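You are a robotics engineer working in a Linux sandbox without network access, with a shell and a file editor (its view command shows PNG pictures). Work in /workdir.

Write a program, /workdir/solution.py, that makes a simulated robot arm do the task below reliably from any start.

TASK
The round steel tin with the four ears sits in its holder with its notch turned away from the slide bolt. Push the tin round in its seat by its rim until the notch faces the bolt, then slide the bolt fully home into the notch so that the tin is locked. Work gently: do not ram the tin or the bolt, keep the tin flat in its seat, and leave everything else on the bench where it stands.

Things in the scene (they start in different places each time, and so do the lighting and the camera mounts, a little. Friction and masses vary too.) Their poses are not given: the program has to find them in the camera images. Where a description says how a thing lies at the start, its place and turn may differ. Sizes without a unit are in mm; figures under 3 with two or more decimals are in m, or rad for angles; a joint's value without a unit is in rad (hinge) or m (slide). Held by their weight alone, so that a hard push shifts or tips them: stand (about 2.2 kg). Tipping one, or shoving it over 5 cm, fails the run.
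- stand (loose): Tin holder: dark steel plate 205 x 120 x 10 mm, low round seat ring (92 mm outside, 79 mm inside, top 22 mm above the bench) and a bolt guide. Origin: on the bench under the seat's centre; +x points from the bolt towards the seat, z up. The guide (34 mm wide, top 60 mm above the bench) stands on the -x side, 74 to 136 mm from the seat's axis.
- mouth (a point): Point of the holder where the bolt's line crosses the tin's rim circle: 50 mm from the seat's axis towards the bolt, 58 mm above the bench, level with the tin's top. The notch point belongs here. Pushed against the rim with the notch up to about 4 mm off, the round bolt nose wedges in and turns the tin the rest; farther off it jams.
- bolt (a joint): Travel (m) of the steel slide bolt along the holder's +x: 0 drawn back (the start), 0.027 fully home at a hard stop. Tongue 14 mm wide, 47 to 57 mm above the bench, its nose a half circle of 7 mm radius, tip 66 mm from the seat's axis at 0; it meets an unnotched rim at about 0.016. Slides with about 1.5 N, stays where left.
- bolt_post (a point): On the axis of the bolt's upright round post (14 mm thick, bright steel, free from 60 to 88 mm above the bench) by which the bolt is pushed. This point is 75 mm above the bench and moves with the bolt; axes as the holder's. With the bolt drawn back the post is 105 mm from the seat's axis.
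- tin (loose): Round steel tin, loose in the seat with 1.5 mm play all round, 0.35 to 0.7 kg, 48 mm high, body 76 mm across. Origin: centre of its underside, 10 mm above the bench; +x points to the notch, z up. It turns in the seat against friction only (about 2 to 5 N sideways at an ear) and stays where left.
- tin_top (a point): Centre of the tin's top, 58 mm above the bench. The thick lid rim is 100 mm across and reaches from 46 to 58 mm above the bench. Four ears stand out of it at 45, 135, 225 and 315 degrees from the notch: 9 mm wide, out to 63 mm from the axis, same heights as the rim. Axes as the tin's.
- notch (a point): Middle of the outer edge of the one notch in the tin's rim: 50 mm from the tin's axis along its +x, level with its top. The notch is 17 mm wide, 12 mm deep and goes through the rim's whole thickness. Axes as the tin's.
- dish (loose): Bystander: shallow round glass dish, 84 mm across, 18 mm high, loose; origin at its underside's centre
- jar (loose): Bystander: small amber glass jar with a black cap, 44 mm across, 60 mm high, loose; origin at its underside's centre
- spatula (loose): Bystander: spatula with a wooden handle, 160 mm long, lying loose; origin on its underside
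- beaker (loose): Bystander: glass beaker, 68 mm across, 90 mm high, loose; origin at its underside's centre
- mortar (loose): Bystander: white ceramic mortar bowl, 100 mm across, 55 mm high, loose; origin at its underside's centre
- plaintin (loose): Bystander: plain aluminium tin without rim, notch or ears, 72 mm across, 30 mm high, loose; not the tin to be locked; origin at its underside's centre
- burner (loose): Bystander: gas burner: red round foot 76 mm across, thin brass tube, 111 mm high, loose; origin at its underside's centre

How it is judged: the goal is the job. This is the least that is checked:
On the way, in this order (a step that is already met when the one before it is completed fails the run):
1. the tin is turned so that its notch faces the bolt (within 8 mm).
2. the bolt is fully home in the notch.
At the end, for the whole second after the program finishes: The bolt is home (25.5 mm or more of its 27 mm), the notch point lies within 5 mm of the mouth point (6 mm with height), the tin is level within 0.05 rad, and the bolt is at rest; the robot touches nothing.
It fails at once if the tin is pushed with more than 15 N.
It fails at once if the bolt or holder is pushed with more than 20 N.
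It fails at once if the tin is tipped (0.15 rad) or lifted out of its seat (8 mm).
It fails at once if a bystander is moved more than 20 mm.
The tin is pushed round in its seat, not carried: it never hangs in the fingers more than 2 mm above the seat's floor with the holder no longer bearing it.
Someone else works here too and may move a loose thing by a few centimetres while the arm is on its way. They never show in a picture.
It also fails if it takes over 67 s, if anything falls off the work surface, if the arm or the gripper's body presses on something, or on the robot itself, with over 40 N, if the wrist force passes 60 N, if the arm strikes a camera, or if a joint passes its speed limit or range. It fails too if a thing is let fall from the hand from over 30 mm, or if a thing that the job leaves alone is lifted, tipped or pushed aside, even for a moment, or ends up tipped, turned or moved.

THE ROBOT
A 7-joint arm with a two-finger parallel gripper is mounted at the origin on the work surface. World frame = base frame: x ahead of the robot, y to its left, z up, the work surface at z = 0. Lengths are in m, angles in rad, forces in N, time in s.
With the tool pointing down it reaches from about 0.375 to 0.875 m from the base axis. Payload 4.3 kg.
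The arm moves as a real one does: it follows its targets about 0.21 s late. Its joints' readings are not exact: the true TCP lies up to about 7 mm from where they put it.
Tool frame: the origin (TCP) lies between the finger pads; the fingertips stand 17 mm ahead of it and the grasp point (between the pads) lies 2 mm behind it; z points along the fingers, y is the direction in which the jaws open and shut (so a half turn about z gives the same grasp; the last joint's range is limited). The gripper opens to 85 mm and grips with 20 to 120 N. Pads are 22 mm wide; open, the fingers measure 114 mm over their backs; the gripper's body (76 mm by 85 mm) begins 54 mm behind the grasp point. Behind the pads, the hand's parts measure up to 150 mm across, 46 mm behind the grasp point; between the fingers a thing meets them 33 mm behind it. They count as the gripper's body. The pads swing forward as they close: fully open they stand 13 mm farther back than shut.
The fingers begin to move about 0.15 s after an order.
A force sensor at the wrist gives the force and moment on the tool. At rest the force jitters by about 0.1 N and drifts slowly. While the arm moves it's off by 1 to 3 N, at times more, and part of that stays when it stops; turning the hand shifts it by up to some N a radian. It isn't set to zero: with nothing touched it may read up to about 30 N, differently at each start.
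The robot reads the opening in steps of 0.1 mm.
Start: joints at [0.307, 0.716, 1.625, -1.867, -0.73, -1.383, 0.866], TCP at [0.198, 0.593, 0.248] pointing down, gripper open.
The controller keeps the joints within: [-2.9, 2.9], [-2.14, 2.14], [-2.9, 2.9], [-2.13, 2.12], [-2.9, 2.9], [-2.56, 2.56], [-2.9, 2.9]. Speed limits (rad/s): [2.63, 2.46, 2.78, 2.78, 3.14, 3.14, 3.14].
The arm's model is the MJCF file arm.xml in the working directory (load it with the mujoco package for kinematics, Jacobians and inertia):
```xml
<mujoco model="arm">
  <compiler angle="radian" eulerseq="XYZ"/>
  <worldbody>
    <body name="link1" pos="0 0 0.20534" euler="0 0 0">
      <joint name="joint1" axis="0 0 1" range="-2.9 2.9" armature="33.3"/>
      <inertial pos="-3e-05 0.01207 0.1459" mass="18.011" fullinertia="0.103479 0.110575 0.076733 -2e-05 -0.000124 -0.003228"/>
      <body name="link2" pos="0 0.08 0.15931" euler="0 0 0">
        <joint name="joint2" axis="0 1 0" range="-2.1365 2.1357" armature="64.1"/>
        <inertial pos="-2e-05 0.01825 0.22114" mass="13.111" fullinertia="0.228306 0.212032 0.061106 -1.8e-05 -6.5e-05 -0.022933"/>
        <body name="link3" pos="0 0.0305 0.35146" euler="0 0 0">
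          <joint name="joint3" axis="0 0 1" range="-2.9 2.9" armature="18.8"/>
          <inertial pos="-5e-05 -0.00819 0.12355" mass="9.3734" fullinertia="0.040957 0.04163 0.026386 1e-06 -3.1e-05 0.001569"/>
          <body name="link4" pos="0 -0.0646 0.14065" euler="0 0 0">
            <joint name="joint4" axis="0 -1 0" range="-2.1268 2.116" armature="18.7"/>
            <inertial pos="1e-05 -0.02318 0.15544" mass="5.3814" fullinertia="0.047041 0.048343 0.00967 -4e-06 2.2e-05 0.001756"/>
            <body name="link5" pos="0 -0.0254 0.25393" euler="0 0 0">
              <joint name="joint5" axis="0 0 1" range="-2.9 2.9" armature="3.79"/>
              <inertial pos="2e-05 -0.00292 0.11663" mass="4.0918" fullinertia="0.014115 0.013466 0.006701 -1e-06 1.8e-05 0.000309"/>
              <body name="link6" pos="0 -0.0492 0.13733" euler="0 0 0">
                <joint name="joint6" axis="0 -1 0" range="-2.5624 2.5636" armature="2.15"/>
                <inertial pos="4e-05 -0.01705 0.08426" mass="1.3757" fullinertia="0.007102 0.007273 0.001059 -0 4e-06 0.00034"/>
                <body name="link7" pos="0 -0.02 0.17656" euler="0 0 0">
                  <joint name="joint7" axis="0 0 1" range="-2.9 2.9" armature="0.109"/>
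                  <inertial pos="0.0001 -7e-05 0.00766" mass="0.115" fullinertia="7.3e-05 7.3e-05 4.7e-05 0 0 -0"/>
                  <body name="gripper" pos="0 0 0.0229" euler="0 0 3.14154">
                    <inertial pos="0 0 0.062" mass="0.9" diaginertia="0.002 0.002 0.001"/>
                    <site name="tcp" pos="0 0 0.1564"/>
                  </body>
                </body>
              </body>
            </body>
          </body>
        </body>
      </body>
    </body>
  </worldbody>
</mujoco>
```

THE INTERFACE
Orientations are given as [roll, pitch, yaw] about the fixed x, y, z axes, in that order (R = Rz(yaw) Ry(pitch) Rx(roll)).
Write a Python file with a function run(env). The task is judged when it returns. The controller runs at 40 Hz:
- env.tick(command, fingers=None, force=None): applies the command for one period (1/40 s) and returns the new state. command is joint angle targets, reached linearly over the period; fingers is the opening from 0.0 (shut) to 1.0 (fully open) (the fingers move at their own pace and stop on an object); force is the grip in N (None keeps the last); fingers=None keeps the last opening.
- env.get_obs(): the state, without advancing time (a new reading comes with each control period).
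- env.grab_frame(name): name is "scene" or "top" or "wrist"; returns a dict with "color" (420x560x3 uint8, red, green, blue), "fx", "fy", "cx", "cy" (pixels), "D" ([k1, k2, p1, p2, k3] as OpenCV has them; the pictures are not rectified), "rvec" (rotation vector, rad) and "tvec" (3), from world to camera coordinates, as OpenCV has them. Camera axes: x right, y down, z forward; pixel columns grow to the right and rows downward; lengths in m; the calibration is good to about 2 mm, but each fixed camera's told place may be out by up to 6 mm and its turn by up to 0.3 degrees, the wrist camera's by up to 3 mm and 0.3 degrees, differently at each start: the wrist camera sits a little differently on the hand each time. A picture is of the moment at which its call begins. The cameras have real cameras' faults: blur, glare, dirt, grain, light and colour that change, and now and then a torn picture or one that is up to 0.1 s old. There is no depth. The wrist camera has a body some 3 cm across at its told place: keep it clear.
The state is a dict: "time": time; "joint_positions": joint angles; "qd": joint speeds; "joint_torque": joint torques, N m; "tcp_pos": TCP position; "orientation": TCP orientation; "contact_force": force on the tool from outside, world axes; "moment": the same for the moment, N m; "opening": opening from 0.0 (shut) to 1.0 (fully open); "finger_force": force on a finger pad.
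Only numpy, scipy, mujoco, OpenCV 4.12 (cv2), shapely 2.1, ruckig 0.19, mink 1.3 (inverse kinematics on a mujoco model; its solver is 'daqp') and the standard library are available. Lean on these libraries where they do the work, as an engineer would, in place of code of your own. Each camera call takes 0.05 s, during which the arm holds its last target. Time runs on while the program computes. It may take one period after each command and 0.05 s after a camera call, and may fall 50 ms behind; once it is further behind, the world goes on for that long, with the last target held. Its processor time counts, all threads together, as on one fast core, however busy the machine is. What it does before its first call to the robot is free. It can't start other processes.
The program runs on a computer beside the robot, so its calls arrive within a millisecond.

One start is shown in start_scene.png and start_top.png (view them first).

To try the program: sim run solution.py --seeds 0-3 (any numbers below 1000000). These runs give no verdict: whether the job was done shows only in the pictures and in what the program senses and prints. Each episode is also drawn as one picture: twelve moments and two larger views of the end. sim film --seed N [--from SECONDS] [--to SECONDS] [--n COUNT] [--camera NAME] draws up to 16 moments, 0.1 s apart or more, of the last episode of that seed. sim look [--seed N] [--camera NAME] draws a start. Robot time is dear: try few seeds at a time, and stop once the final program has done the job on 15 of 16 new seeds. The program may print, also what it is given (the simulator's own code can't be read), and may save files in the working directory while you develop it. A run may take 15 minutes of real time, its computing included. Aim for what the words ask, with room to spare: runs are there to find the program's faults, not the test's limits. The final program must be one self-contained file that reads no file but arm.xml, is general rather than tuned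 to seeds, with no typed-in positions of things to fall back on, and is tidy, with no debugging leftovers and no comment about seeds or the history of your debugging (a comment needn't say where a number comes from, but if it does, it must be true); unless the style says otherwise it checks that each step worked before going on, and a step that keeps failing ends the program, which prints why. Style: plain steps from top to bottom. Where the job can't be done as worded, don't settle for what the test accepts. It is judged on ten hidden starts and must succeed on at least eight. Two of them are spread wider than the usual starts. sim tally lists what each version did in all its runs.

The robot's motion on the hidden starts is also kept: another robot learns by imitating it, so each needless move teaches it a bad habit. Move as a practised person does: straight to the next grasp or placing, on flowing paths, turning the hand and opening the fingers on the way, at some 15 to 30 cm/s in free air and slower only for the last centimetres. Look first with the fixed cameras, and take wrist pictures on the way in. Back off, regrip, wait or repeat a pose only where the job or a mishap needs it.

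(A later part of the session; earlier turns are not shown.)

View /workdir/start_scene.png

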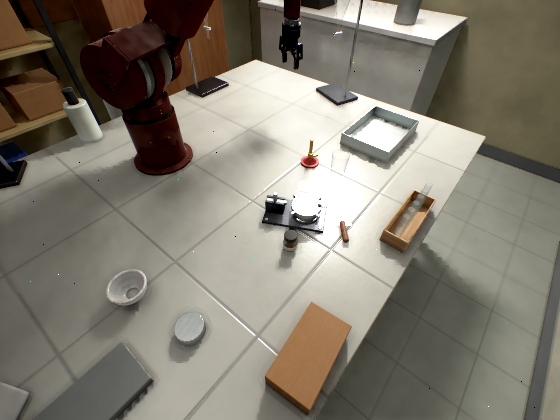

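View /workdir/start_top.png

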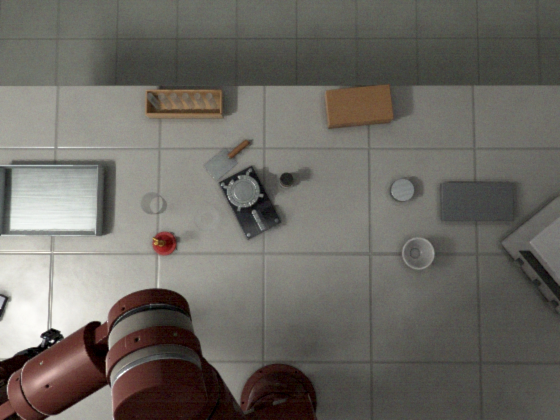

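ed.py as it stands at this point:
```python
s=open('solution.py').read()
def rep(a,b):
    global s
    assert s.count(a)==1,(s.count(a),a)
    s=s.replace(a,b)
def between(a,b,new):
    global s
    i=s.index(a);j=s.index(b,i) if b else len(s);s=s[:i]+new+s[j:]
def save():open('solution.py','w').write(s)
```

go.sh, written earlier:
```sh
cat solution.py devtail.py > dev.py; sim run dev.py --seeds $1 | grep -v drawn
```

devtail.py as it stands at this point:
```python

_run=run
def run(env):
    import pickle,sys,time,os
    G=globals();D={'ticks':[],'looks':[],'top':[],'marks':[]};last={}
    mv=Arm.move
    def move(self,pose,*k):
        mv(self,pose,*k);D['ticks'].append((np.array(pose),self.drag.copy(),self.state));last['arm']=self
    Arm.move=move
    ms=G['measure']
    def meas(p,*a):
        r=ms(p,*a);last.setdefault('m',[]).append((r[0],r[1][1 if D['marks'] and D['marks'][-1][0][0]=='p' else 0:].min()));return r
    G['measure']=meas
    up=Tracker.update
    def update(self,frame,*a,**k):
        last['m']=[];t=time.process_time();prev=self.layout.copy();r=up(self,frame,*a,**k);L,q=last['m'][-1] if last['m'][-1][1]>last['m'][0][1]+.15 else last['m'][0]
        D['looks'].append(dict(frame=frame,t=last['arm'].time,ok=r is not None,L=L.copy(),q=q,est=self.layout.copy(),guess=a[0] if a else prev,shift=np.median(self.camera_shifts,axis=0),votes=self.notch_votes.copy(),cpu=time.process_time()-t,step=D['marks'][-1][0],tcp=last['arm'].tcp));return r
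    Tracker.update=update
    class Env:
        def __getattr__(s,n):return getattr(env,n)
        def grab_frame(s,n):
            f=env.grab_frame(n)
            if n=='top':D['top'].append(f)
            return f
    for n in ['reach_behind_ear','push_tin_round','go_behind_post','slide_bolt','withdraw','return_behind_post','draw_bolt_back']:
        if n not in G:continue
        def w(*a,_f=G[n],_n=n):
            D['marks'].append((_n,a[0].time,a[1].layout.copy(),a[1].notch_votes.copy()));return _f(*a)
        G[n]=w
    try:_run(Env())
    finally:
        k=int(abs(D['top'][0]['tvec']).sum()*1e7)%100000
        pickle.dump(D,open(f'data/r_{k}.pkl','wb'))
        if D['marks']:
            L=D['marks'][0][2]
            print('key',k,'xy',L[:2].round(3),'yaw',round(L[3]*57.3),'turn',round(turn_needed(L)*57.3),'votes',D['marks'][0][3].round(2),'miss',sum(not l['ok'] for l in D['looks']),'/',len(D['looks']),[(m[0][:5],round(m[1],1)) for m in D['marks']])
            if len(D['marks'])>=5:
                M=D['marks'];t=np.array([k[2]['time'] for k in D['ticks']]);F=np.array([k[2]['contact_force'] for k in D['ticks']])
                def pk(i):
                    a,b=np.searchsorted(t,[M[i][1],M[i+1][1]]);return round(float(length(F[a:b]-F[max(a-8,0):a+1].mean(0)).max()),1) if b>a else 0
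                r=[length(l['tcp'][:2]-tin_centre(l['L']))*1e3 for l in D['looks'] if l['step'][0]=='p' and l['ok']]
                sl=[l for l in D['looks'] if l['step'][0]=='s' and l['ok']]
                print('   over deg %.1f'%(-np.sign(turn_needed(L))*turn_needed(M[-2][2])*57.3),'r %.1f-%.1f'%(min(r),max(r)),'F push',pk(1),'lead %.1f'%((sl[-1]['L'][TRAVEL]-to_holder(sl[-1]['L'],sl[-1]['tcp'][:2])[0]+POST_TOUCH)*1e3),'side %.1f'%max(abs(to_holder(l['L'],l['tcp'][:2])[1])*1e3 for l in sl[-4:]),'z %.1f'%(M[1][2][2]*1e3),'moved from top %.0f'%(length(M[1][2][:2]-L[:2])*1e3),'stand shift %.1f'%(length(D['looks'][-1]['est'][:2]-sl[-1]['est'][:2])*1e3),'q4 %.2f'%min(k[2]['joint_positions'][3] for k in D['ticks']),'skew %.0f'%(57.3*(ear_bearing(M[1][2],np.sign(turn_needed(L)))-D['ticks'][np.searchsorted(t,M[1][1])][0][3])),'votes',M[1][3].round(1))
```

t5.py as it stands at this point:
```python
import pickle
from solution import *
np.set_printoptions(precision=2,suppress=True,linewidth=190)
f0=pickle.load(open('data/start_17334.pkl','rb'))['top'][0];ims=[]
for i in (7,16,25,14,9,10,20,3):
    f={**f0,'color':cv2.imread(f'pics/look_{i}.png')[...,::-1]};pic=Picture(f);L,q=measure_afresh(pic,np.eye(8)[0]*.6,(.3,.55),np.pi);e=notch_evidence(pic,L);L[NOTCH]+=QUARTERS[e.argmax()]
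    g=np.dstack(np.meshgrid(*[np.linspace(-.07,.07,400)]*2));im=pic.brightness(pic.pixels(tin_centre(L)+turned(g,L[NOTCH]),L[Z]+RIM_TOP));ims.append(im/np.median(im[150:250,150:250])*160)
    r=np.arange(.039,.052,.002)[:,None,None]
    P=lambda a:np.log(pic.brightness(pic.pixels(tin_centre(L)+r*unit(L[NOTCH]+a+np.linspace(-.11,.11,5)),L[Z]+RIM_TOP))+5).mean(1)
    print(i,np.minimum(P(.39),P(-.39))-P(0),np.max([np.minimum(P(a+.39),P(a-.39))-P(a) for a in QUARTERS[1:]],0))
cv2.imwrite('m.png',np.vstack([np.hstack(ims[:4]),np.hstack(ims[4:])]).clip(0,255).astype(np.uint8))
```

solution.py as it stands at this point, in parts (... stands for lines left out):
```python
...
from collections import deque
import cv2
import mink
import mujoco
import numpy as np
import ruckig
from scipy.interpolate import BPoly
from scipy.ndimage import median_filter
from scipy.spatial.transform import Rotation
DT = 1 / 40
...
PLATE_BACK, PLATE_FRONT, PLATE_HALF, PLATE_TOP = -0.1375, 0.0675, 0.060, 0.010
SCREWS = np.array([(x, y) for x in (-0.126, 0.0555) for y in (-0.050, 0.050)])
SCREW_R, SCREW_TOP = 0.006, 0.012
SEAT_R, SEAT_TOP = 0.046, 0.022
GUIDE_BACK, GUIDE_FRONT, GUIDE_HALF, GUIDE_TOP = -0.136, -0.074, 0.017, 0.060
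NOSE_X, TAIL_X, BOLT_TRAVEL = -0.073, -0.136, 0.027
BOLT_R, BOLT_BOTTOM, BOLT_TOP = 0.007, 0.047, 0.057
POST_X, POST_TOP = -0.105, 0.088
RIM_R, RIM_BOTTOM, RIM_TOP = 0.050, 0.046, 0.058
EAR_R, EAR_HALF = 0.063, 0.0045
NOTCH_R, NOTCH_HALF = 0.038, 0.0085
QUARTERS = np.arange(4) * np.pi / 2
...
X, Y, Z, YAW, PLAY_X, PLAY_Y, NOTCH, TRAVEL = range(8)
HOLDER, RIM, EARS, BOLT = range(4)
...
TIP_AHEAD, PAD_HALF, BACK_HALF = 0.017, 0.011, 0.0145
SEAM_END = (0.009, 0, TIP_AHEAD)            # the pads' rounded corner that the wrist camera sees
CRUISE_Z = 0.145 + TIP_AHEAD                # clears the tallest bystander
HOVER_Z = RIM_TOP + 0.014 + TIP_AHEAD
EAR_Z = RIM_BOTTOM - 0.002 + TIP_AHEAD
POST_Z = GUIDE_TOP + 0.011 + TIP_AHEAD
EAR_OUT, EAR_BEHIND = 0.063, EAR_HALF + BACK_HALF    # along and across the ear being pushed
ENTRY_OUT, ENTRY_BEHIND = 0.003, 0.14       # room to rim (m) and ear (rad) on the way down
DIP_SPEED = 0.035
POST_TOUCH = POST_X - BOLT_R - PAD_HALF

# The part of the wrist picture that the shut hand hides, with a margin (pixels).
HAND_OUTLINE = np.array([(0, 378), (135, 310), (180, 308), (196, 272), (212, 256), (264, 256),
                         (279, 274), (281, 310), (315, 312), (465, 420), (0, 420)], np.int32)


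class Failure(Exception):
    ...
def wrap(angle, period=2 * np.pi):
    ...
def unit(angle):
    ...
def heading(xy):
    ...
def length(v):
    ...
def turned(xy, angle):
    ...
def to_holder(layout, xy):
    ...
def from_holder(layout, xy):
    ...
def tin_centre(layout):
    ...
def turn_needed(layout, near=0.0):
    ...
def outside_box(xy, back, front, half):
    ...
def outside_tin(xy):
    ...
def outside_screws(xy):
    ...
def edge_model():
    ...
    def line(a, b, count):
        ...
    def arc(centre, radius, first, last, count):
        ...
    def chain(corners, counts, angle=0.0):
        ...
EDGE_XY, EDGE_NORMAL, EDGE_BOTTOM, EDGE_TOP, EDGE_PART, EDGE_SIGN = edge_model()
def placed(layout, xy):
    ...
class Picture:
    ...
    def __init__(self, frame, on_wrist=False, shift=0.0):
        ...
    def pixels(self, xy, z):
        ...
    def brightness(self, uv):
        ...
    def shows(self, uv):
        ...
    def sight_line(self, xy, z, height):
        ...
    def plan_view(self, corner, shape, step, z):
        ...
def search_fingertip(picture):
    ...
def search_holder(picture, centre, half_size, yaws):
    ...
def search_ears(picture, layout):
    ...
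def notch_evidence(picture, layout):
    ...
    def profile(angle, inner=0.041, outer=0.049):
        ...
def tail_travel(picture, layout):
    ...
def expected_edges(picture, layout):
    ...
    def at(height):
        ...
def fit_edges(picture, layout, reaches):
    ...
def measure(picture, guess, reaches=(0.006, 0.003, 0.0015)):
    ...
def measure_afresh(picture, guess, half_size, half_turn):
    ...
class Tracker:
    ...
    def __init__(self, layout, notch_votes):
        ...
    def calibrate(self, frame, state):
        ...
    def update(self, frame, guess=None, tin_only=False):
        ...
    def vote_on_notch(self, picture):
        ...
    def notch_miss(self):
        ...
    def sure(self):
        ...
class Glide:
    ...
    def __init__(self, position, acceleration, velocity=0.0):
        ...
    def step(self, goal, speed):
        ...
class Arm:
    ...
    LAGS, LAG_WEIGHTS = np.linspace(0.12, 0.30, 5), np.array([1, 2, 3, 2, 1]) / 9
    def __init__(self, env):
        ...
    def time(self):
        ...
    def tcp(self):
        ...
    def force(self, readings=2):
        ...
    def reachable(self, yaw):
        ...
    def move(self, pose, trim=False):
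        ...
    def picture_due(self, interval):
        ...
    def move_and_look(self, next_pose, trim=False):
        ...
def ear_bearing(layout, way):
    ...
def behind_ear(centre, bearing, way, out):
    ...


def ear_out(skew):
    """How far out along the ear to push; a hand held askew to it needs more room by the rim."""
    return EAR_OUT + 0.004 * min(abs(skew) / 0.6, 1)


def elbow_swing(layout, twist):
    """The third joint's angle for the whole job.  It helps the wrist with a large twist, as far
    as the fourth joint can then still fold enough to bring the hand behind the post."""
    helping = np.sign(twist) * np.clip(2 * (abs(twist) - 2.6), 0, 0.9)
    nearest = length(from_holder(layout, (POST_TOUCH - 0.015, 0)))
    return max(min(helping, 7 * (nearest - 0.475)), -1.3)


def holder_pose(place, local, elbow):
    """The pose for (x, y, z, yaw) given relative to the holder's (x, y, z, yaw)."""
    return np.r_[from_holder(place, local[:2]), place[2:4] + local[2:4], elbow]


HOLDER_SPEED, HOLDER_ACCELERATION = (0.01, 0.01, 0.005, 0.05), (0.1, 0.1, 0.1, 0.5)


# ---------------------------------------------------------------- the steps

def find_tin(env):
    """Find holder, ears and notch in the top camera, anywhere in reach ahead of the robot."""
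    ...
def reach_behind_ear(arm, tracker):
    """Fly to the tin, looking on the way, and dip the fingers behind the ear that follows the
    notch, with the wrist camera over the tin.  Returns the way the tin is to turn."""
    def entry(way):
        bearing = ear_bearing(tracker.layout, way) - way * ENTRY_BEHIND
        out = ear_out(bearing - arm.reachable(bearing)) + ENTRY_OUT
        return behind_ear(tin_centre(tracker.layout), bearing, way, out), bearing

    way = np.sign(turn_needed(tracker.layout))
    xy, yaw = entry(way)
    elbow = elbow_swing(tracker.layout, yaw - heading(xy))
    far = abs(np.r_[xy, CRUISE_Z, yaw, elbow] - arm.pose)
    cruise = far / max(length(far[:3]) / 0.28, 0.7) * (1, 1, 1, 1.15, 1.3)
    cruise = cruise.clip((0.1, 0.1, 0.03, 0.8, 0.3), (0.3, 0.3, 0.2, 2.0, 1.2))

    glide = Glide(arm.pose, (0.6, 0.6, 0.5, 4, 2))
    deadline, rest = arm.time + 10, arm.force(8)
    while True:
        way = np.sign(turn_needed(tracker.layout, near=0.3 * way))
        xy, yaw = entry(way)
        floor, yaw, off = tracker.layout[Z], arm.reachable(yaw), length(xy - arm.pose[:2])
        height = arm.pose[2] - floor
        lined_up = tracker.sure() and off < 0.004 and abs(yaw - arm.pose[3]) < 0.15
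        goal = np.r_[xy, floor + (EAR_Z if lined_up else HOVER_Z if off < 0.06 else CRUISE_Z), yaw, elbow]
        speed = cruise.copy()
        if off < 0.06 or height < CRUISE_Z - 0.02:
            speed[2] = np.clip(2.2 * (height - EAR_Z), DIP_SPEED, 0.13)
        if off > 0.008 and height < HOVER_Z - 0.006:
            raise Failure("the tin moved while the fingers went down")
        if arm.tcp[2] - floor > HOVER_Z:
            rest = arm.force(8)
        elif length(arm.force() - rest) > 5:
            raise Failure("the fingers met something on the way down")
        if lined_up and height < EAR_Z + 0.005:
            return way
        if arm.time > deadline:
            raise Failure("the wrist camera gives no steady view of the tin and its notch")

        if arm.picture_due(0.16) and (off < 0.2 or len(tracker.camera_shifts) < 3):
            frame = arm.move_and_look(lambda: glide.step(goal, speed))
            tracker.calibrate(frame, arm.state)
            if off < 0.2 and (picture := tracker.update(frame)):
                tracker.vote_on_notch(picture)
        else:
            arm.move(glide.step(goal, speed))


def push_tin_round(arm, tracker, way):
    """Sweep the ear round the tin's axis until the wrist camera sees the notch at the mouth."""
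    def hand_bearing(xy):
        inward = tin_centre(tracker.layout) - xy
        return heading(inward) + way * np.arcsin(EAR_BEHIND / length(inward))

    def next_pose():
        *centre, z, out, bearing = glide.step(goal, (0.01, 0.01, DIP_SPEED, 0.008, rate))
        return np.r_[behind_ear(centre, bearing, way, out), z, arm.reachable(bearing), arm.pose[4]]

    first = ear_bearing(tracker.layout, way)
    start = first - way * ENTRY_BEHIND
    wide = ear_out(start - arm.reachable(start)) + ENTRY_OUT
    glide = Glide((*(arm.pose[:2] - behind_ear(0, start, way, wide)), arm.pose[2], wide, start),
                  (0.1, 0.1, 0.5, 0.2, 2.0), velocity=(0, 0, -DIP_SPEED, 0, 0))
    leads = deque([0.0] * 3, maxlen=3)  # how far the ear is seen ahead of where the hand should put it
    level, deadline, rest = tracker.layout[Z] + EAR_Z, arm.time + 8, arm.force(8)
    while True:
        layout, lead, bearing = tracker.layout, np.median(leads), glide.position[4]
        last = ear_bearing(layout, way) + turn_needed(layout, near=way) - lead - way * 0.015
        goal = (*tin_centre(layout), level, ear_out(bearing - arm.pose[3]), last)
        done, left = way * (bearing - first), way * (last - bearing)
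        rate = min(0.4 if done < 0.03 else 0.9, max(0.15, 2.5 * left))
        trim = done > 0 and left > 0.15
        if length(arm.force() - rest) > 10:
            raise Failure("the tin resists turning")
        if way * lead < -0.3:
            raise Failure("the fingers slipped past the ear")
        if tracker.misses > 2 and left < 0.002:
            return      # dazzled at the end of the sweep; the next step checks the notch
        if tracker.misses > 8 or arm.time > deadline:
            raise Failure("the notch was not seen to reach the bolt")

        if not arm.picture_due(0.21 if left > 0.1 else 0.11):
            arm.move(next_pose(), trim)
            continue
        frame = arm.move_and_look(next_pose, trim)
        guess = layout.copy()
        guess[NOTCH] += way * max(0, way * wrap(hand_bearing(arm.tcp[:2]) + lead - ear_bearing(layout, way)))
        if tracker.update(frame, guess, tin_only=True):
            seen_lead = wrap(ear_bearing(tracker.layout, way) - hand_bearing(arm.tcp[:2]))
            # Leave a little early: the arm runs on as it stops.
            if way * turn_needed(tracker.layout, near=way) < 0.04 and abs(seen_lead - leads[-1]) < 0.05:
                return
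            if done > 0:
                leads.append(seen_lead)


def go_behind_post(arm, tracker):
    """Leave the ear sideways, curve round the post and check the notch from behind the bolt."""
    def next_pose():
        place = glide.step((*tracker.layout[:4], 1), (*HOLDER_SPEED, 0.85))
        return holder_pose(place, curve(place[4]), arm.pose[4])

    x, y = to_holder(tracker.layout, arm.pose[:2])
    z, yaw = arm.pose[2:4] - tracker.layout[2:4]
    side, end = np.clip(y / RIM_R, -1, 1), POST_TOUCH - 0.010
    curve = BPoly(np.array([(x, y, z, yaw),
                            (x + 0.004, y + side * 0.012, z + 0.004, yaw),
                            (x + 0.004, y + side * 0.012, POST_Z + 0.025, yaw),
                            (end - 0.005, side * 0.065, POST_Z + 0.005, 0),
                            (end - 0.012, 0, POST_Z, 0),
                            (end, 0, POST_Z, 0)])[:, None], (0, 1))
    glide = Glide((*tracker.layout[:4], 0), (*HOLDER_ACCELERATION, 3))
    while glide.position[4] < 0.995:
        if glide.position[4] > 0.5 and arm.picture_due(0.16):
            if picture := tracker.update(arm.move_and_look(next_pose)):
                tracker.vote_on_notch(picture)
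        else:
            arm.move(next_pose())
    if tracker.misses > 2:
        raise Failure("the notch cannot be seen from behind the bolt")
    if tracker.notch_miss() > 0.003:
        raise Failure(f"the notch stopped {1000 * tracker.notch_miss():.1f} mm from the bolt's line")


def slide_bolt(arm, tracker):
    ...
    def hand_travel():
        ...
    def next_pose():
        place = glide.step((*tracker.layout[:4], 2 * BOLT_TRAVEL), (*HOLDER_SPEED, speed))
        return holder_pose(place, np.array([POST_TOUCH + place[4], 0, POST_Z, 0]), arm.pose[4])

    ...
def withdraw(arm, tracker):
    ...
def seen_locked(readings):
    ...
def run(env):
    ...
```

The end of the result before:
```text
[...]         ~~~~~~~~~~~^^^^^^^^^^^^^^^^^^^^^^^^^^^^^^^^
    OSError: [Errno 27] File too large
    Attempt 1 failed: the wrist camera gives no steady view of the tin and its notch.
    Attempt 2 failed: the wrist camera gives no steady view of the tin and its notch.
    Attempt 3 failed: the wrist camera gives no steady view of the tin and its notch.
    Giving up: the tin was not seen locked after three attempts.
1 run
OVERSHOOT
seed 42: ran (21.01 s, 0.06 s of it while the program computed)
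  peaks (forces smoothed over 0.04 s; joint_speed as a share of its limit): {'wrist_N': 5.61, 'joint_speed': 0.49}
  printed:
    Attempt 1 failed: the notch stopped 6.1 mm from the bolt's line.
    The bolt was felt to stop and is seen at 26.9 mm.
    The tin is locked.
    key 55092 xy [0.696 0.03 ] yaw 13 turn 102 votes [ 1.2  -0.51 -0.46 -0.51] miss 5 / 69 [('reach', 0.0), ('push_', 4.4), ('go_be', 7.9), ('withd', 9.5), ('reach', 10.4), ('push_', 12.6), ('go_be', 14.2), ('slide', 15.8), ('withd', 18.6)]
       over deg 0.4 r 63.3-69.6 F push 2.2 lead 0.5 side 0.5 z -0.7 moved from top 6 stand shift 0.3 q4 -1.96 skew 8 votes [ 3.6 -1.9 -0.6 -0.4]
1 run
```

```bash
cd /workdir; rm data/r_50230.pkl; python - <<'E'
from ed import *
between("def elbow_swing","def holder_pose",'''def elbow_limit(xy):
    """The greatest elbow swing with which the fourth joint can fold enough to reach xy."""
    return max(7 * (length(xy) - 0.475), -1.3)


def entry_elbow(layout, xy, bearing):
    """The elbow swing to start with: one that serves the whole job, unless the wrist needs its help."""
    twist = bearing - heading(xy)
    plain = min(0, elbow_limit(from_holder(layout, (POST_APPROACH, 0))))
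    if twist < 0:
        return min(plain, max(2 * (twist + 2.7), -0.9))
    return max(plain, min(1.5 * (twist - 2.95), 0.9, elbow_limit(xy)))


''')
between("def holder_pose","HOLDER_SPEED, HOLDER_ACC",'''def holder_pose(place, local):
    """The pose for one given relative to the holder's (x, y, z, yaw)."""
    return np.r_[from_holder(place, local[:2]), place[2:4] + local[2:4], local[4]]


''')
between("    way = np.sign(turn_needed(tracker.layout))","    far = abs(",'''    # Of two long ways round, take the one that twists the wrist less.
    lean = np.clip(wrap(tracker.layout[YAW] - heading(tracker.layout[:2])), -0.9, 0.9)
    way = np.sign(turn_needed(tracker.layout, near=lean))
    xy, yaw = entry(way)
    elbow = entry_elbow(tracker.layout, xy, yaw)
''')
rep("near=0.3 * way))\n        xy, yaw = entry(way)\n","near=lean + 0.3 * way))\n        xy, yaw = entry(way)\n        if abs((better := entry_elbow(tracker.layout, xy, yaw)) - elbow) > 0.15:\n            elbow = better\n")
rep("abs(yaw - arm.pose[3]) < 0.15","abs((yaw, elbow) - arm.pose[3:]).max() < 0.15")
rep("DIP_SPEED, 0.13)\n","DIP_SPEED, 0.13)\n            speed[3:] = np.clip(1.5 * abs(goal - arm.pose)[3:], cruise[3:], (2.0, 1.2))\n")
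between("        *centre, z, out, bearing =","    first = ear_bearing",'''        *centre, z, out, bearing = glide.step(goal, (0.01, 0.01, DIP_SPEED, 0.008, rate))
        elbow = np.interp((bearing - start) / (finish - start), (0, 1), elbows)
        return np.r_[behind_ear(centre, bearing, way, out), z, arm.reachable(bearing), elbow]

    def turn_left():
        return turn_needed(tracker.layout, near=2 * way)

''')
rep("    start = first - way * ENTRY_BEHIND\n","""    start, finish = first - way * ENTRY_BEHIND, first + turn_left()
    elbows = arm.pose[4], min(arm.pose[4], elbow_limit(behind_ear(tracker.layout[:2], finish, way, EAR_OUT)))
""")
rep("+ turn_needed(layout, near=way) -","+ turn_left() -")
rep("way * turn_needed(tracker.layout, near=way) <","way * turn_left() <")
rep("holder_pose(place, curve(place[4]), arm.pose[4])","holder_pose(place, curve(place[4]))")
rep("np.array([POST_TOUCH + place[4], 0, POST_Z, 0]), arm.pose[4])","(POST_TOUCH + place[4], 0, POST_Z, 0, arm.pose[4]))")
between("    side, end = np.clip","    glide = Glide((*tracker.layout[:4], 0)",'''    side, elbow = np.clip(y / RIM_R, -1, 1), arm.pose[4]
    last_elbow = min(elbow, elbow_limit(from_holder(tracker.layout, (POST_APPROACH, 0))) + 0.05)
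    curve = BPoly(np.array([(x, y, z, yaw, elbow),
                            (x + 0.004, y + side * 0.012, z + 0.004, yaw, elbow),
                            (x + 0.004, y + side * 0.012, POST_Z + 0.025, yaw, elbow),
                            (POST_APPROACH - 0.005, side * 0.065, POST_Z + 0.005, 0, last_elbow),
                            (POST_APPROACH - 0.012, 0, POST_Z, 0, last_elbow),
                            (POST_APPROACH, 0, POST_Z, 0, last_elbow)])[:, None], (0, 1))
''')
rep("POST_TOUCH = POST_X - BOLT_R - PAD_HALF\n","POST_TOUCH = POST_X - BOLT_R - PAD_HALF     # along the holder\nPOST_APPROACH = POST_TOUCH - 0.010\n")
save()
d=open('devtail.py').read()
d=d.replace("pickle.dump(D,","pickle.dump({**D,'looks':D['looks'][:80]},")
d=d.replace("'skew %.0f'","'elbow %.2f>%.2f'%(D['ticks'][np.searchsorted(t,M[1][1])][0][4],D['ticks'][-1][0][4]),'skew %.0f'")
open('devtail.py','w').write(d)
E
rm pics/look_*; for s in $(seq 100 169); do p=$(sim look --seed $s --camera top | cut -d' ' -f2); mv $p data/top_$s.png; done
cat > t9.py <<'E'
import pickle
from solution import *
np.set_printoptions(precision=2,suppress=True,linewidth=190)
f0=pickle.load(open('data/start_17334.pkl','rb'))['top'][0];R=[]
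for i in range(100,170):
    f={**f0,'color':cv2.imread(f'data/top_{i}.png')[...,::-1]};pic=Picture(f);L,q=measure_afresh(pic,np.eye(8)[0]*.6,(.3,.55),np.pi);e=notch_evidence(pic,L);L[NOTCH]+=QUARTERS[e.argmax()]
    lean=np.clip(L[YAW]-heading(L[:2]),-.9,.9);T=turn_needed(L,lean);w=np.sign(T);b=ear_bearing(L,w)-w*.14;xy=behind_ear(L[:2],b,w,.066)
    R.append((round((b-heading(xy))*57.3),i,q,L[:2],round(L[3]*57.3),round(T*57.3),np.sort(e)[-2:],np.array([entry_elbow(L,xy,b),elbow_limit(from_holder(L,(POST_APPROACH,0)))])))
for r in sorted(R,key=lambda r:r[0]):print(*r)
E
OMP_NUM_THREADS=1 python t9.py
```

```text
-225 115 [1. 1. 1.] [ 0.61 -0.04] 23 205 [-0.17  0.4 ] [-0.9   0.17]
-225 131 [0.99 1.   1.  ] [ 0.58 -0.06] -25 160 [-0.17  0.4 ] [-0.9  -0.13]
-224 129 [0.99 1.   1.  ] [ 0.6  -0.16] 28 221 [-0.09  0.4 ] [-0.9   0.37]
-220 102 [1. 1. 1.] [ 0.61 -0.02] -13 163 [-0.17  0.4 ] [-0.9   0.07]
-218 130 [0.97 1.   1.  ] [ 0.6  -0.17] -8 179 [-0.17  0.4 ] [-0.9   0.15]
-202 157 [1.   0.99 1.  ] [0.66 0.13] -22 119 [-0.17  0.4 ] [-0.9   0.62]
-200 135 [0.98 1.   1.  ] [0.63 0.06] 34 179 [-0.17  0.4 ] [-0.9   0.34]
-196 114 [1. 1. 1.] [ 0.6  -0.19] 12 177 [-0.14  0.4 ] [-0.9   0.35]
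-191 168 [1. 1. 1.] [ 0.49 -0.18] 20 183 [-0.17  0.4 ] [-0.9 -0.3]
-187 124 [1.   1.   0.89] [ 0.66 -0.02] 17 157 [-0.15  0.4 ] [-0.9   0.41]
-186 116 [1.   1.   0.94] [0.59 0.01] 32 168 [-0.17  0.2 ] [-0.9   0.06]
-184 153 [0.97 1.   0.9 ] [ 0.59 -0.01] 23 158 [-0.17  0.4 ] [-0.9 -0. ]
-183 110 [1.   1.   0.84] [0.57 0.07] 0 125 [-0.12  0.4 ] [-0.9  -0.19]
-183 146 [1.   1.   0.98] [0.56 0.02] -11 119 [-0.13  0.4 ] [-0.9 -0.3]
-183 147 [1.   1.   0.88] [0.6  0.11] 4 126 [-0.13  0.4 ] [-0.9  -0.01]
-181 167 [1.   0.99 0.84] [0.59 0.11] -24 96 [-0.12  0.4 ] [-0.9   0.14]
-171 156 [0.99 1.   1.  ] [ 0.5  -0.23] -28 117 [-0.14  0.4 ] [-0.56 -0.38]
-168 119 [1.   1.   0.84] [ 0.6  -0.11] -21 106 [-0.17  0.4 ] [-0.48  0.05]
-167 144 [1.   1.   0.92] [ 0.68 -0.05] -27 91 [-0.17  0.4 ] [-0.42  0.59]
-166 145 [1. 1. 1.] [ 0.62 -0.13] -20 106 [-0.14  0.4 ] [-0.39  0.16]
-166 169 [0.97 1.   0.9 ] [0.57 0.06] 14 121 [-0.16  0.4 ] [-0.39 -0.22]
-159 134 [1.   1.   0.88] [ 0.56 -0.11] 19 136 [-0.12  0.23] [-0.15 -0.09]
-157 128 [0.99 1.   0.91] [0.55 0.1 ] -7 86 [-0.17  0.4 ] [-0.32 -0.32]
-155 100 [1.  1.  0.9] [0.59 0.03] -30 67 [-0.1  0.4] [-0.01  0.05]
-154 118 [1.  1.  0.9] [0.54 0.19] -18 63 [-0.17  0.33] [0.   0.02]
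-151 154 [1.   1.   0.91] [ 0.57 -0.03] -22 77 [-0.16  0.4 ] [-0.21 -0.21]
-149 103 [0.99 1.   0.92] [ 0.54 -0.16] 25 136 [-0.17  0.04] [-0.07 -0.07]
-146 159 [0.99 1.   0.92] [0.58 0.09] -14 69 [-0.12  0.4 ] [-0.04 -0.04]
-143 125 [1.   1.   0.93] [ 0.6  -0.12] -21 79 [-0.15  0.15] [0.   0.04]
-132 108 [1.  1.  0.9] [ 0.63 -0.09] -12 72 [-0.17  0.06] [0.   0.23]
-124 155 [1.   1.   0.89] [ 0.63 -0.04] 9 80 [-0.1   0.19] [0.   0.16]
-119 127 [0.99 1.   0.86] [ 0.57 -0.05] 27 93 [-0.17  0.4 ] [-0.08 -0.08]
-119 133 [1.   1.   0.91] [ 0.56 -0.11] 5 79 [-0.17  0.08] [-0.18 -0.18]
-112 151 [0.98 1.   0.9 ] [ 0.66 -0.04] 11 69 [-0.17  0.4 ] [0.  0.4]
-101 158 [1.   1.   0.85] [0.54 0.02] 6 46 [-0.17  0.27] [-0.46 -0.46]
-92 132 [1.   1.   0.87] [0.6  0.01] 27 59 [-0.15  0.13] [0.   0.09]
-89 111 [0.98 1.   0.82] [ 0.64 -0.11] 11 52 [-0.11  0.15] [0.   0.38]
-87 126 [1.   1.   0.82] [0.55 0.02] 33 59 [-0.1  0.4] [-0.23 -0.23]
-84 107 [1.   1.   0.82] [ 0.55 -0.05] 16 46 [-0.16  0.25] [-0.3 -0.3]
-75 165 [1.   1.   0.81] [ 0.58 -0.03] 29 48 [-0.13  0.11] [-0.03 -0.03]
-73 149 [0.97 1.   0.87] [ 0.65 -0.17] 15 45 [-0.17  0.4 ] [0.  0.6]
94 164 [1.   1.   0.91] [ 0.56 -0.07] -24 -50 [-0.12  0.4 ] [-0.28 -0.28]
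105 150 [1.  1.  0.9] [0.59 0.14] -13 -72 [0.   0.38] [0.   0.12]
117 122 [1.   1.   0.84] [ 0.6  -0.16] -19 -63 [0.02 0.4 ] [0.   0.11]
118 160 [1.   1.   0.89] [ 0.66 -0.09] 8 -45 [-0.09  0.4 ] [0.   0.45]
121 112 [1.   1.   0.89] [0.7  0.19] -34 -113 [0.  0.4] [0.   1.19]
125 166 [0.99 1.   0.92] [ 0.58 -0.05] -21 -83 [-0.12  0.4 ] [-0.15 -0.15]
134 140 [1.   1.   0.91] [0.55 0.06] -19 -103 [-0.17  0.4 ] [-0.29 -0.29]
135 139 [0.99 1.   0.92] [ 0.53 -0.04] -31 -106 [-0.17  0.4 ] [-0.42 -0.42]
142 161 [0.99 1.   0.92] [0.64 0.07] -16 -109 [-0.17  0.4 ] [0.   0.35]
143 143 [1.   1.   0.91] [ 0.58 -0.02] 11 -74 [-0.16  0.4 ] [-0.15 -0.15]
153 106 [1.   1.   0.88] [ 0.68 -0.06] -1 -94 [-0.17  0.4 ] [0.   0.53]
154 141 [1.  1.  0.9] [0.55 0.01] -22 -123 [-0.17  0.4 ] [-0.3 -0.3]
154 163 [1.  1.  0.9] [ 0.68 -0.16] 21 -65 [-0.17  0.4 ] [0.   0.83]
159 138 [0.99 1.   0.92] [0.69 0.17] 31 -88 [0.  0.4] [0.   0.74]
163 136 [1.   1.   0.92] [ 0.53 -0.16] -9 -101 [-0.17  0.4 ] [-0.16 -0.38]
164 123 [0.98 1.   0.79] [ 0.64 -0.17] -22 -118 [-0.16  0.27] [0.   0.37]
164 148 [0.99 1.   0.91] [0.55 0.05] 13 -102 [-0.13  0.4 ] [-0.14 -0.39]
170 113 [1.   1.   0.92] [ 0.52 -0.2 ] 7 -88 [-0.17  0.4 ] [ 0.02 -0.21]
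181 104 [1.   1.   0.87] [ 0.61 -0.  ] -26 -156 [-0.15  0.4 ] [0.31 0.1 ]
184 162 [1.   1.   0.88] [ 0.64 -0.14] 19 -100 [-0.16  0.4 ] [0.39 0.54]
196 117 [1. 1. 1.] [ 0.57 -0.06] -10 -150 [-0.09  0.4 ] [ 0.71 -0.22]
196 137 [0.98 1.   0.98] [0.65 0.01] 9 -137 [-0.17  0.4 ] [0.71 0.31]
198 142 [0.99 1.   1.  ] [ 0.58 -0.05] 32 -111 [-0.17  0.4 ] [0.76 0.05]
202 101 [1. 1. 1.] [ 0.55 -0.06] 5 -141 [-0.14  0.4 ] [ 0.88 -0.34]
207 152 [1. 1. 1.] [ 0.63 -0.11] 4 -144 [-0.12  0.4 ] [0.9  0.23]
212 121 [0.99 1.   1.  ] [ 0.6 -0.1] 6 -148 [-0.11  0.4 ] [0.9  0.04]
213 120 [0.97 1.   1.  ] [ 0.67 -0.09] 11 -145 [-0.15  0.4 ] [0.9  0.51]
214 109 [1. 1. 1.] [0.55 0.02] -13 -182 [-0.17  0.4 ] [ 0.79 -0.39]
225 105 [1. 1. 1.] [0.54 0.12] -1 -191 [0.  0.4] [ 0.74 -0.37]
```

```bash
cd /workdir; for s in 105 101 129 131 103 133; do sh go.sh $s; done
```

```text
seed 105: ran (15.25 s)
  peaks (forces smoothed over 0.04 s; joint_speed as a share of its limit): {'wrist_N': 5.92, 'joint_speed': 0.89}
  printed:
    The bolt was felt to stop and is seen at 26.1 mm.
    The tin is locked.
    key 7099 xy [0.534 0.151] yaw 0 turn 169 votes [ 1.2   0.   -0.51 -0.51] miss 3 / 49 [('reach', 0.0), ('push_', 3.7), ('go_be', 8.9), ('slide', 10.5), ('withd', 12.9)]
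       over deg -0.4 r 65.0-72.4 F push 2.4 lead 0.1 side 1.8 z -1.4 moved from top 18 stand shift 0.5 q4 -2.05 elbow 0.79>-0.38 skew -433 votes [ 2.2 -1.2 -1.9 -0.5]
1 run
seed 101: ran (14.82 s)
  peaks (forces smoothed over 0.04 s; joint_speed as a share of its limit): {'wrist_N': 7.78, 'joint_speed': 0.64}
  printed:
    The bolt was felt to stop and is seen at 26.3 mm.
    The tin is locked.
    key 92541 xy [ 0.53  -0.037] yaw 6 turn -142 votes [ 1.2  -0.41 -0.42 -0.51] miss 2 / 43 [('reach', 0.0), ('push_', 4.0), ('go_be', 8.3), ('slide', 9.8), ('withd', 12.6)]
       over deg 2.3 r 62.5-69.0 F push 3.1 lead 0.3 side 0.8 z -1.0 moved from top 5 stand shift 0.2 q4 -2.09 elbow 0.76>-0.48 skew -5 votes [ 3.6 -1.4 -1.8 -0.5]
1 run
seed 129: ran (15.77 s)
  peaks (forces smoothed over 0.04 s; joint_speed as a share of its limit): {'wrist_N': 7.24, 'joint_speed': 0.65}
  printed:
    The bolt was felt to stop and is seen at 26.8 mm.
    The tin is locked.
    key 80180 xy [ 0.594 -0.131] yaw 27 turn -140 votes [ 1.2  -0.51 -0.51 -0.51] miss 3 / 43 [('reach', 0.0), ('push_', 4.5), ('go_be', 8.6), ('slide', 10.2), ('withd', 13.5)]
       over deg 2.0 r 65.5-71.6 F push 2.7 lead -0.3 side 0.6 z -3.8 moved from top 9 stand shift 0.4 q4 -2.09 elbow 0.90>0.34 skew 20 votes [ 2.7 -1.5 -1.7 -0.5]
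1 run
seed 131: ran (15.52 s, 0.05 s of it while the program computed)
  peaks (forces smoothed over 0.04 s; joint_speed as a share of its limit): {'wrist_N': 6.86, 'joint_speed': 0.47}
  printed:
    The bolt was felt to stop and is seen at 26.0 mm.
    The tin is locked.
    key 24419 xy [ 0.546 -0.043] yaw -24 turn 160 votes [ 1.2  -0.51 -0.51 -0.51] miss 1 / 45 [('reach', 0.0), ('push_', 4.5), ('go_be', 9.0), ('slide', 10.6), ('withd', 13.2)]
       over deg 0.2 r 64.2-72.3 F push 1.9 lead -0.5 side 0.5 z -0.8 moved from top 9 stand shift 0.5 q4 -2.06 elbow -0.90>-0.90 skew -23 votes [ 3.9 -1.  -2.  -1.7]
1 run
seed 103: ran (15.95 s)
  peaks (forces smoothed over 0.04 s; joint_speed as a share of its limit): {'wrist_N': 5.56, 'joint_speed': 0.52}
  printed:
    The bolt was felt to stop and is seen at 27.1 mm.
    The tin is locked.
    key 32492 xy [ 0.507 -0.143] yaw 25 turn 135 votes [ 0.1  -0.51 -0.51 -0.51] miss 2 / 43 [('reach', 0.0), ('push_', 4.8), ('go_be', 8.8), ('slide', 10.3), ('withd', 13.7)]
       over deg 0.1 r 63.2-69.3 F push 1.9 lead 0.6 side 0.4 z -2.2 moved from top 21 stand shift 0.3 q4 -2.09 elbow -0.29>-0.29 skew 8 votes [ 3.5 -2.  -1.7 -0.9]
1 run
seed 133: ran (14.27 s)
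  peaks (forces smoothed over 0.04 s; joint_speed as a share of its limit): {'wrist_N': 6.43, 'joint_speed': 0.47}
  printed:
    The bolt was felt to stop and is seen at 26.2 mm.
    The tin is locked.
    key 38006 xy [ 0.58  -0.085] yaw 5 turn 78 votes [ 0.23 -0.51 -0.51 -0.51] miss 2 / 40 [('reach', 0.0), ('push_', 4.4), ('go_be', 7.6), ('slide', 9.1), ('withd', 12.0)]
       over deg -0.1 r 63.4-68.9 F push 2.2 lead 0.5 side 1.5 z 0.3 moved from top 12 stand shift 0.6 q4 -2.04 elbow -0.12>-0.12 skew 8 votes [ 3.  -1.4 -0.5 -1.2]
1 run
```

```bash
cd /workdir; python show.py 92541 | tail -36; cat > t10.py <<'E'
import pickle,glob,os
from solution import *
np.set_printoptions(precision=2,suppress=True,linewidth=190)
for p in sorted(glob.glob('data/r_*'),key=os.path.getmtime)[-6:]:
    D=pickle.load(open(p,'rb'));v=abs(np.array([k[2]['qd'] for k in D['ticks']]))/[2.63,2.46,2.78,2.78,3.14,3.14,3.14];t=np.array([k[2]['time'] for k in D['ticks']]);Q=np.array([k[2]['joint_positions'] for k in D['ticks']])
    print(p,v.max(0),t[v.argmax(0)],abs(Q).max(0))
E
python t10.py; cp pics/$(ls -t pics | grep _105 | head -1) f.png
```

View /workdir/m.png

View /workdir/f.png

```text
3.62 reach 1 q0.88 [527.2 -41.4  -1.6   6.5   0.6   1.1 -31.    0. ] turn -141.3 cpu 4 tcp [61.6 36.3] r 70.3 [ 2.4 -1.2 -1.3 -0.5]
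3.83 reach 1 q0.79 [527.2 -41.5  -1.    6.6   0.5   1.4 -30.8   0. ] turn -141.1 cpu 4 tcp [60.5 35.7] r 69.0 [ 2.8 -1.3 -1.4 -0.5]
4.03 reach 1 q0.78 [527.6 -41.6  -0.8   6.7   0.1   1.4 -30.9   0. ] turn -140.8 cpu 4 tcp [60.1 36.5] r 69.4 [ 3.2 -1.4 -1.6 -0.5]
4.28 push_ 1 q1.00 [527.6 -40.2  -1.    6.6   0.    0.  -30.7   0. ] turn -142.7 cpu 4 tcp [59.1 35.7] r 69.0 
4.53 push_ 1 q1.00 [527.4 -40.1  -1.    6.6   0.    0.  -30.8   0. ] turn -142.6 cpu 8 tcp [58.8 35.6] r 68.7 
4.78 push_ 1 q1.00 [527.4 -40.1  -1.    6.6   0.    0.  -31.1   0. ] turn -142.3 cpu 6 tcp [57.5 24.6] r 62.5 
5.03 push_ 1 q1.00 [528.4 -40.7  -1.    6.6   0.    0.  -33.9   0. ] turn -139.5 cpu 7 tcp [63.6 21.1] r 67.0 
5.28 push_ 1 q1.00 [527.2 -41.9  -1.    6.6   0.    0.  -43.9   0. ] turn -129.5 cpu 4 tcp [65.6 10. ] r 66.3 
5.53 push_ 1 q0.93 [527.  -42.   -1.    6.6   0.    0.  -56.7   0. ] turn -116.7 cpu 4 tcp [66.  -4.8] r 66.2 
5.78 push_ 1 q1.00 [526.9 -41.9  -1.    6.6   0.    0.  -70.4   0. ] turn -103.0 cpu 7 tcp [ 62.5 -19.5] r 65.4 
6.03 push_ 1 q1.00 [526.9 -42.   -1.    6.6   0.    0.  -84.5  -1.3] turn -88.9 cpu 4 tcp [ 55. -33.] r 64.2 
6.28 push_ 1 q0.80 [527.6 -42.4  -1.    6.6   0.    0.  -97.2   0. ] turn -76.2 cpu 7 tcp [ 46.8 -45.3] r 65.1 
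6.53 push_ 1 q1.00 [ 527.6  -42.6   -1.     6.6    0.     0.  -106.3    0. ] turn -67.1 cpu 4 tcp [ 40.3 -55.9] r 68.9 
6.78 push_ 1 q1.00 [ 526.3  -41.5   -1.     6.6    0.     0.  -120.6    0. ] turn -52.8 cpu 8 tcp [ 25.5 -63.3] r 68.2 
7.03 push_ 1 q0.96 [ 526.3  -41.2   -1.     6.6    0.     0.  -133.4   -1.6] turn -40.0 cpu 8 tcp [ 10.7 -67.2] r 68.1 
7.28 push_ 1 q1.00 [ 526.4  -40.9   -1.     6.6    0.     0.  -146.2   -1. ] turn -27.2 cpu 8 tcp [ -4.4 -67.6] r 67.7 
7.53 push_ 1 q0.96 [ 526.8  -40.3   -1.     6.6    0.     0.  -159.5   -1.6] turn -13.9 cpu 4 tcp [-19.3 -64.7] r 67.5 
7.67 push_ 1 q0.98 [ 527.1  -40.3   -1.     6.6    0.     0.  -164.1   -1.8] turn -9.3 cpu 8 tcp [-24.4 -62.8] r 67.4 
7.83 push_ 1 q1.00 [ 527.3  -40.2   -1.     6.6    0.     0.  -166.2   -2.7] turn -7.2 cpu 6 tcp [-26.5 -61.7] r 67.2 
7.97 push_ 1 q1.00 [ 527.4  -40.1   -1.     6.6    0.     0.  -169.4   -1.5] turn -4.0 cpu 4 tcp [-29.6 -59.9] r 66.8 
8.12 push_ 1 q0.96 [ 527.5  -40.1   -1.     6.6    0.     0.  -171.    -1.1] turn -2.4 cpu 7 tcp [-31.  -58.7] r 66.3 
8.28 push_ 1 q0.98 [ 527.5  -40.1   -1.     6.6    0.     0.  -171.9   -1.3] turn -1.5 cpu 7 tcp [-31.5 -57.9] r 65.9 
9.15 go_be 1 q0.89 [ 527.4  -42.4   -1.9    7.    -0.4    1.7 -173.3    0.5] turn 2.3 cpu 7 tcp [-59.  -61.1] r 86.1 
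9.35 go_be 1 q0.98 [ 528.3  -42.5   -0.9    7.    -1.3    1.7 -173.1    0.9] turn 2.3 cpu 8 tcp [-92.9 -49.7] r 105.3 
9.55 go_be 1 q0.97 [ 527.7  -42.7   -1.3    6.9   -0.9    1.8 -173.4    0.7] turn 2.4 cpu 4 tcp [-116.2  -30.5] r 120.0 
9.75 go_be 1 q0.94 [ 527.7  -42.7   -1.4    6.8   -0.7    1.7 -173.3    0.1] turn 2.2 cpu 8 tcp [-129.8  -10.6] r 129.8 
9.95 slide 1 q0.84 [ 527.8  -42.8   -1.4    6.8   -0.6    1.7 -173.3    0.2] turn 2.2 cpu 4 tcp [-132.2   -1. ] r 131.8 
10.15 slide 1 q0.81 [ 527.8  -42.8   -1.5    6.8   -0.6    1.8 -173.2   -0.5] turn 2.1 cpu 8 tcp [-134.    -0.5] r 133.7 
10.35 slide 1 q0.94 [ 527.9  -42.8   -1.4    6.8   -0.7    1.7 -173.3   -0.1] turn 2.1 cpu 4 tcp [-128.6   -0.6] r 128.2 
10.55 slide 1 q0.88 [ 527.9  -43.    -1.4    6.8   -0.7    1.7 -173.3    1.3] turn 2.1 cpu 7 tcp [-121.9    0.8] r 121.4 
10.75 slide 1 q0.94 [ 527.9  -43.    -1.3    6.8   -0.7    1.7 -173.4    6.4] turn 2.2 cpu 4 tcp [-116.9    0.8] r 116.4 
10.95 slide 1 q0.99 [ 528.   -43.1   -1.3    6.8   -0.8    1.6 -173.4   12.3] turn 2.2 cpu 7 tcp [-111.     0.7] r 110.5 
11.15 slide 1 q0.99 [ 527.9  -43.2   -1.1    6.8   -0.7    1.6 -173.5   17.7] turn 2.2 cpu 7 tcp [-105.6    0.6] r 105.1 
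13.15 withd 1 q0.99 [ 528.   -43.1   -1.4    6.8   -0.8    1.6 -173.4   25.9] turn 2.1 cpu 8 tcp [-112.9   -1.9] r 112.3 
13.30 withd 1 q0.90 [ 527.8  -43.1   -1.8    6.8   -0.6    1.6 -173.4   26.1] turn 2.1 cpu 4 tcp [-118.3   -2.3] r 117.9 
13.45 withd 1 q0.81 [ 527.7  -43.2   -2.4    6.8   -0.5    1.4 -173.4   26.4] turn 1.8 cpu 8 tcp [-119.5   -1.4] r 119.2 
data/r_7099.pkl [0.36 0.2  0.31 0.09 0.31 0.18 0.88] [10.07  0.8   9.9   0.75 10.07  0.78  1.2 ] [0.71 0.72 1.62 2.05 0.73 1.38 2.85]
data/r_92541.pkl [0.36 0.22 0.42 0.13 0.41 0.18 0.63] [9.43 0.85 9.25 0.85 9.43 0.8  1.4 ] [0.47 0.72 1.62 2.09 0.73 1.38 2.85]
data/r_80180.pkl [0.22 0.21 0.31 0.17 0.22 0.17 0.64] [2.85 0.88 9.57 3.15 9.55 0.82 1.4 ] [0.88 0.85 1.62 2.09 0.8  1.38 2.85]
data/r_24419.pkl [0.22 0.31 0.42 0.18 0.34 0.23 0.46] [ 3.25  2.65  1.4   2.65  2.65  0.8  10.18] [0.69 1.22 1.62 2.06 1.02 1.38 2.75]
data/r_32492.pkl [0.19 0.29 0.35 0.17 0.2  0.23 0.51] [3.17 0.82 1.43 2.77 0.85 0.8  9.93] [0.34 0.87 1.62 2.09 0.73 1.38 2.58]
data/r_38006.pkl [0.16 0.27 0.3  0.18 0.18 0.21 0.46] [3.05 0.82 1.4  2.55 0.85 0.78 8.72] [0.33 0.85 1.62 2.04 0.73 1.38 2.2 ]
```

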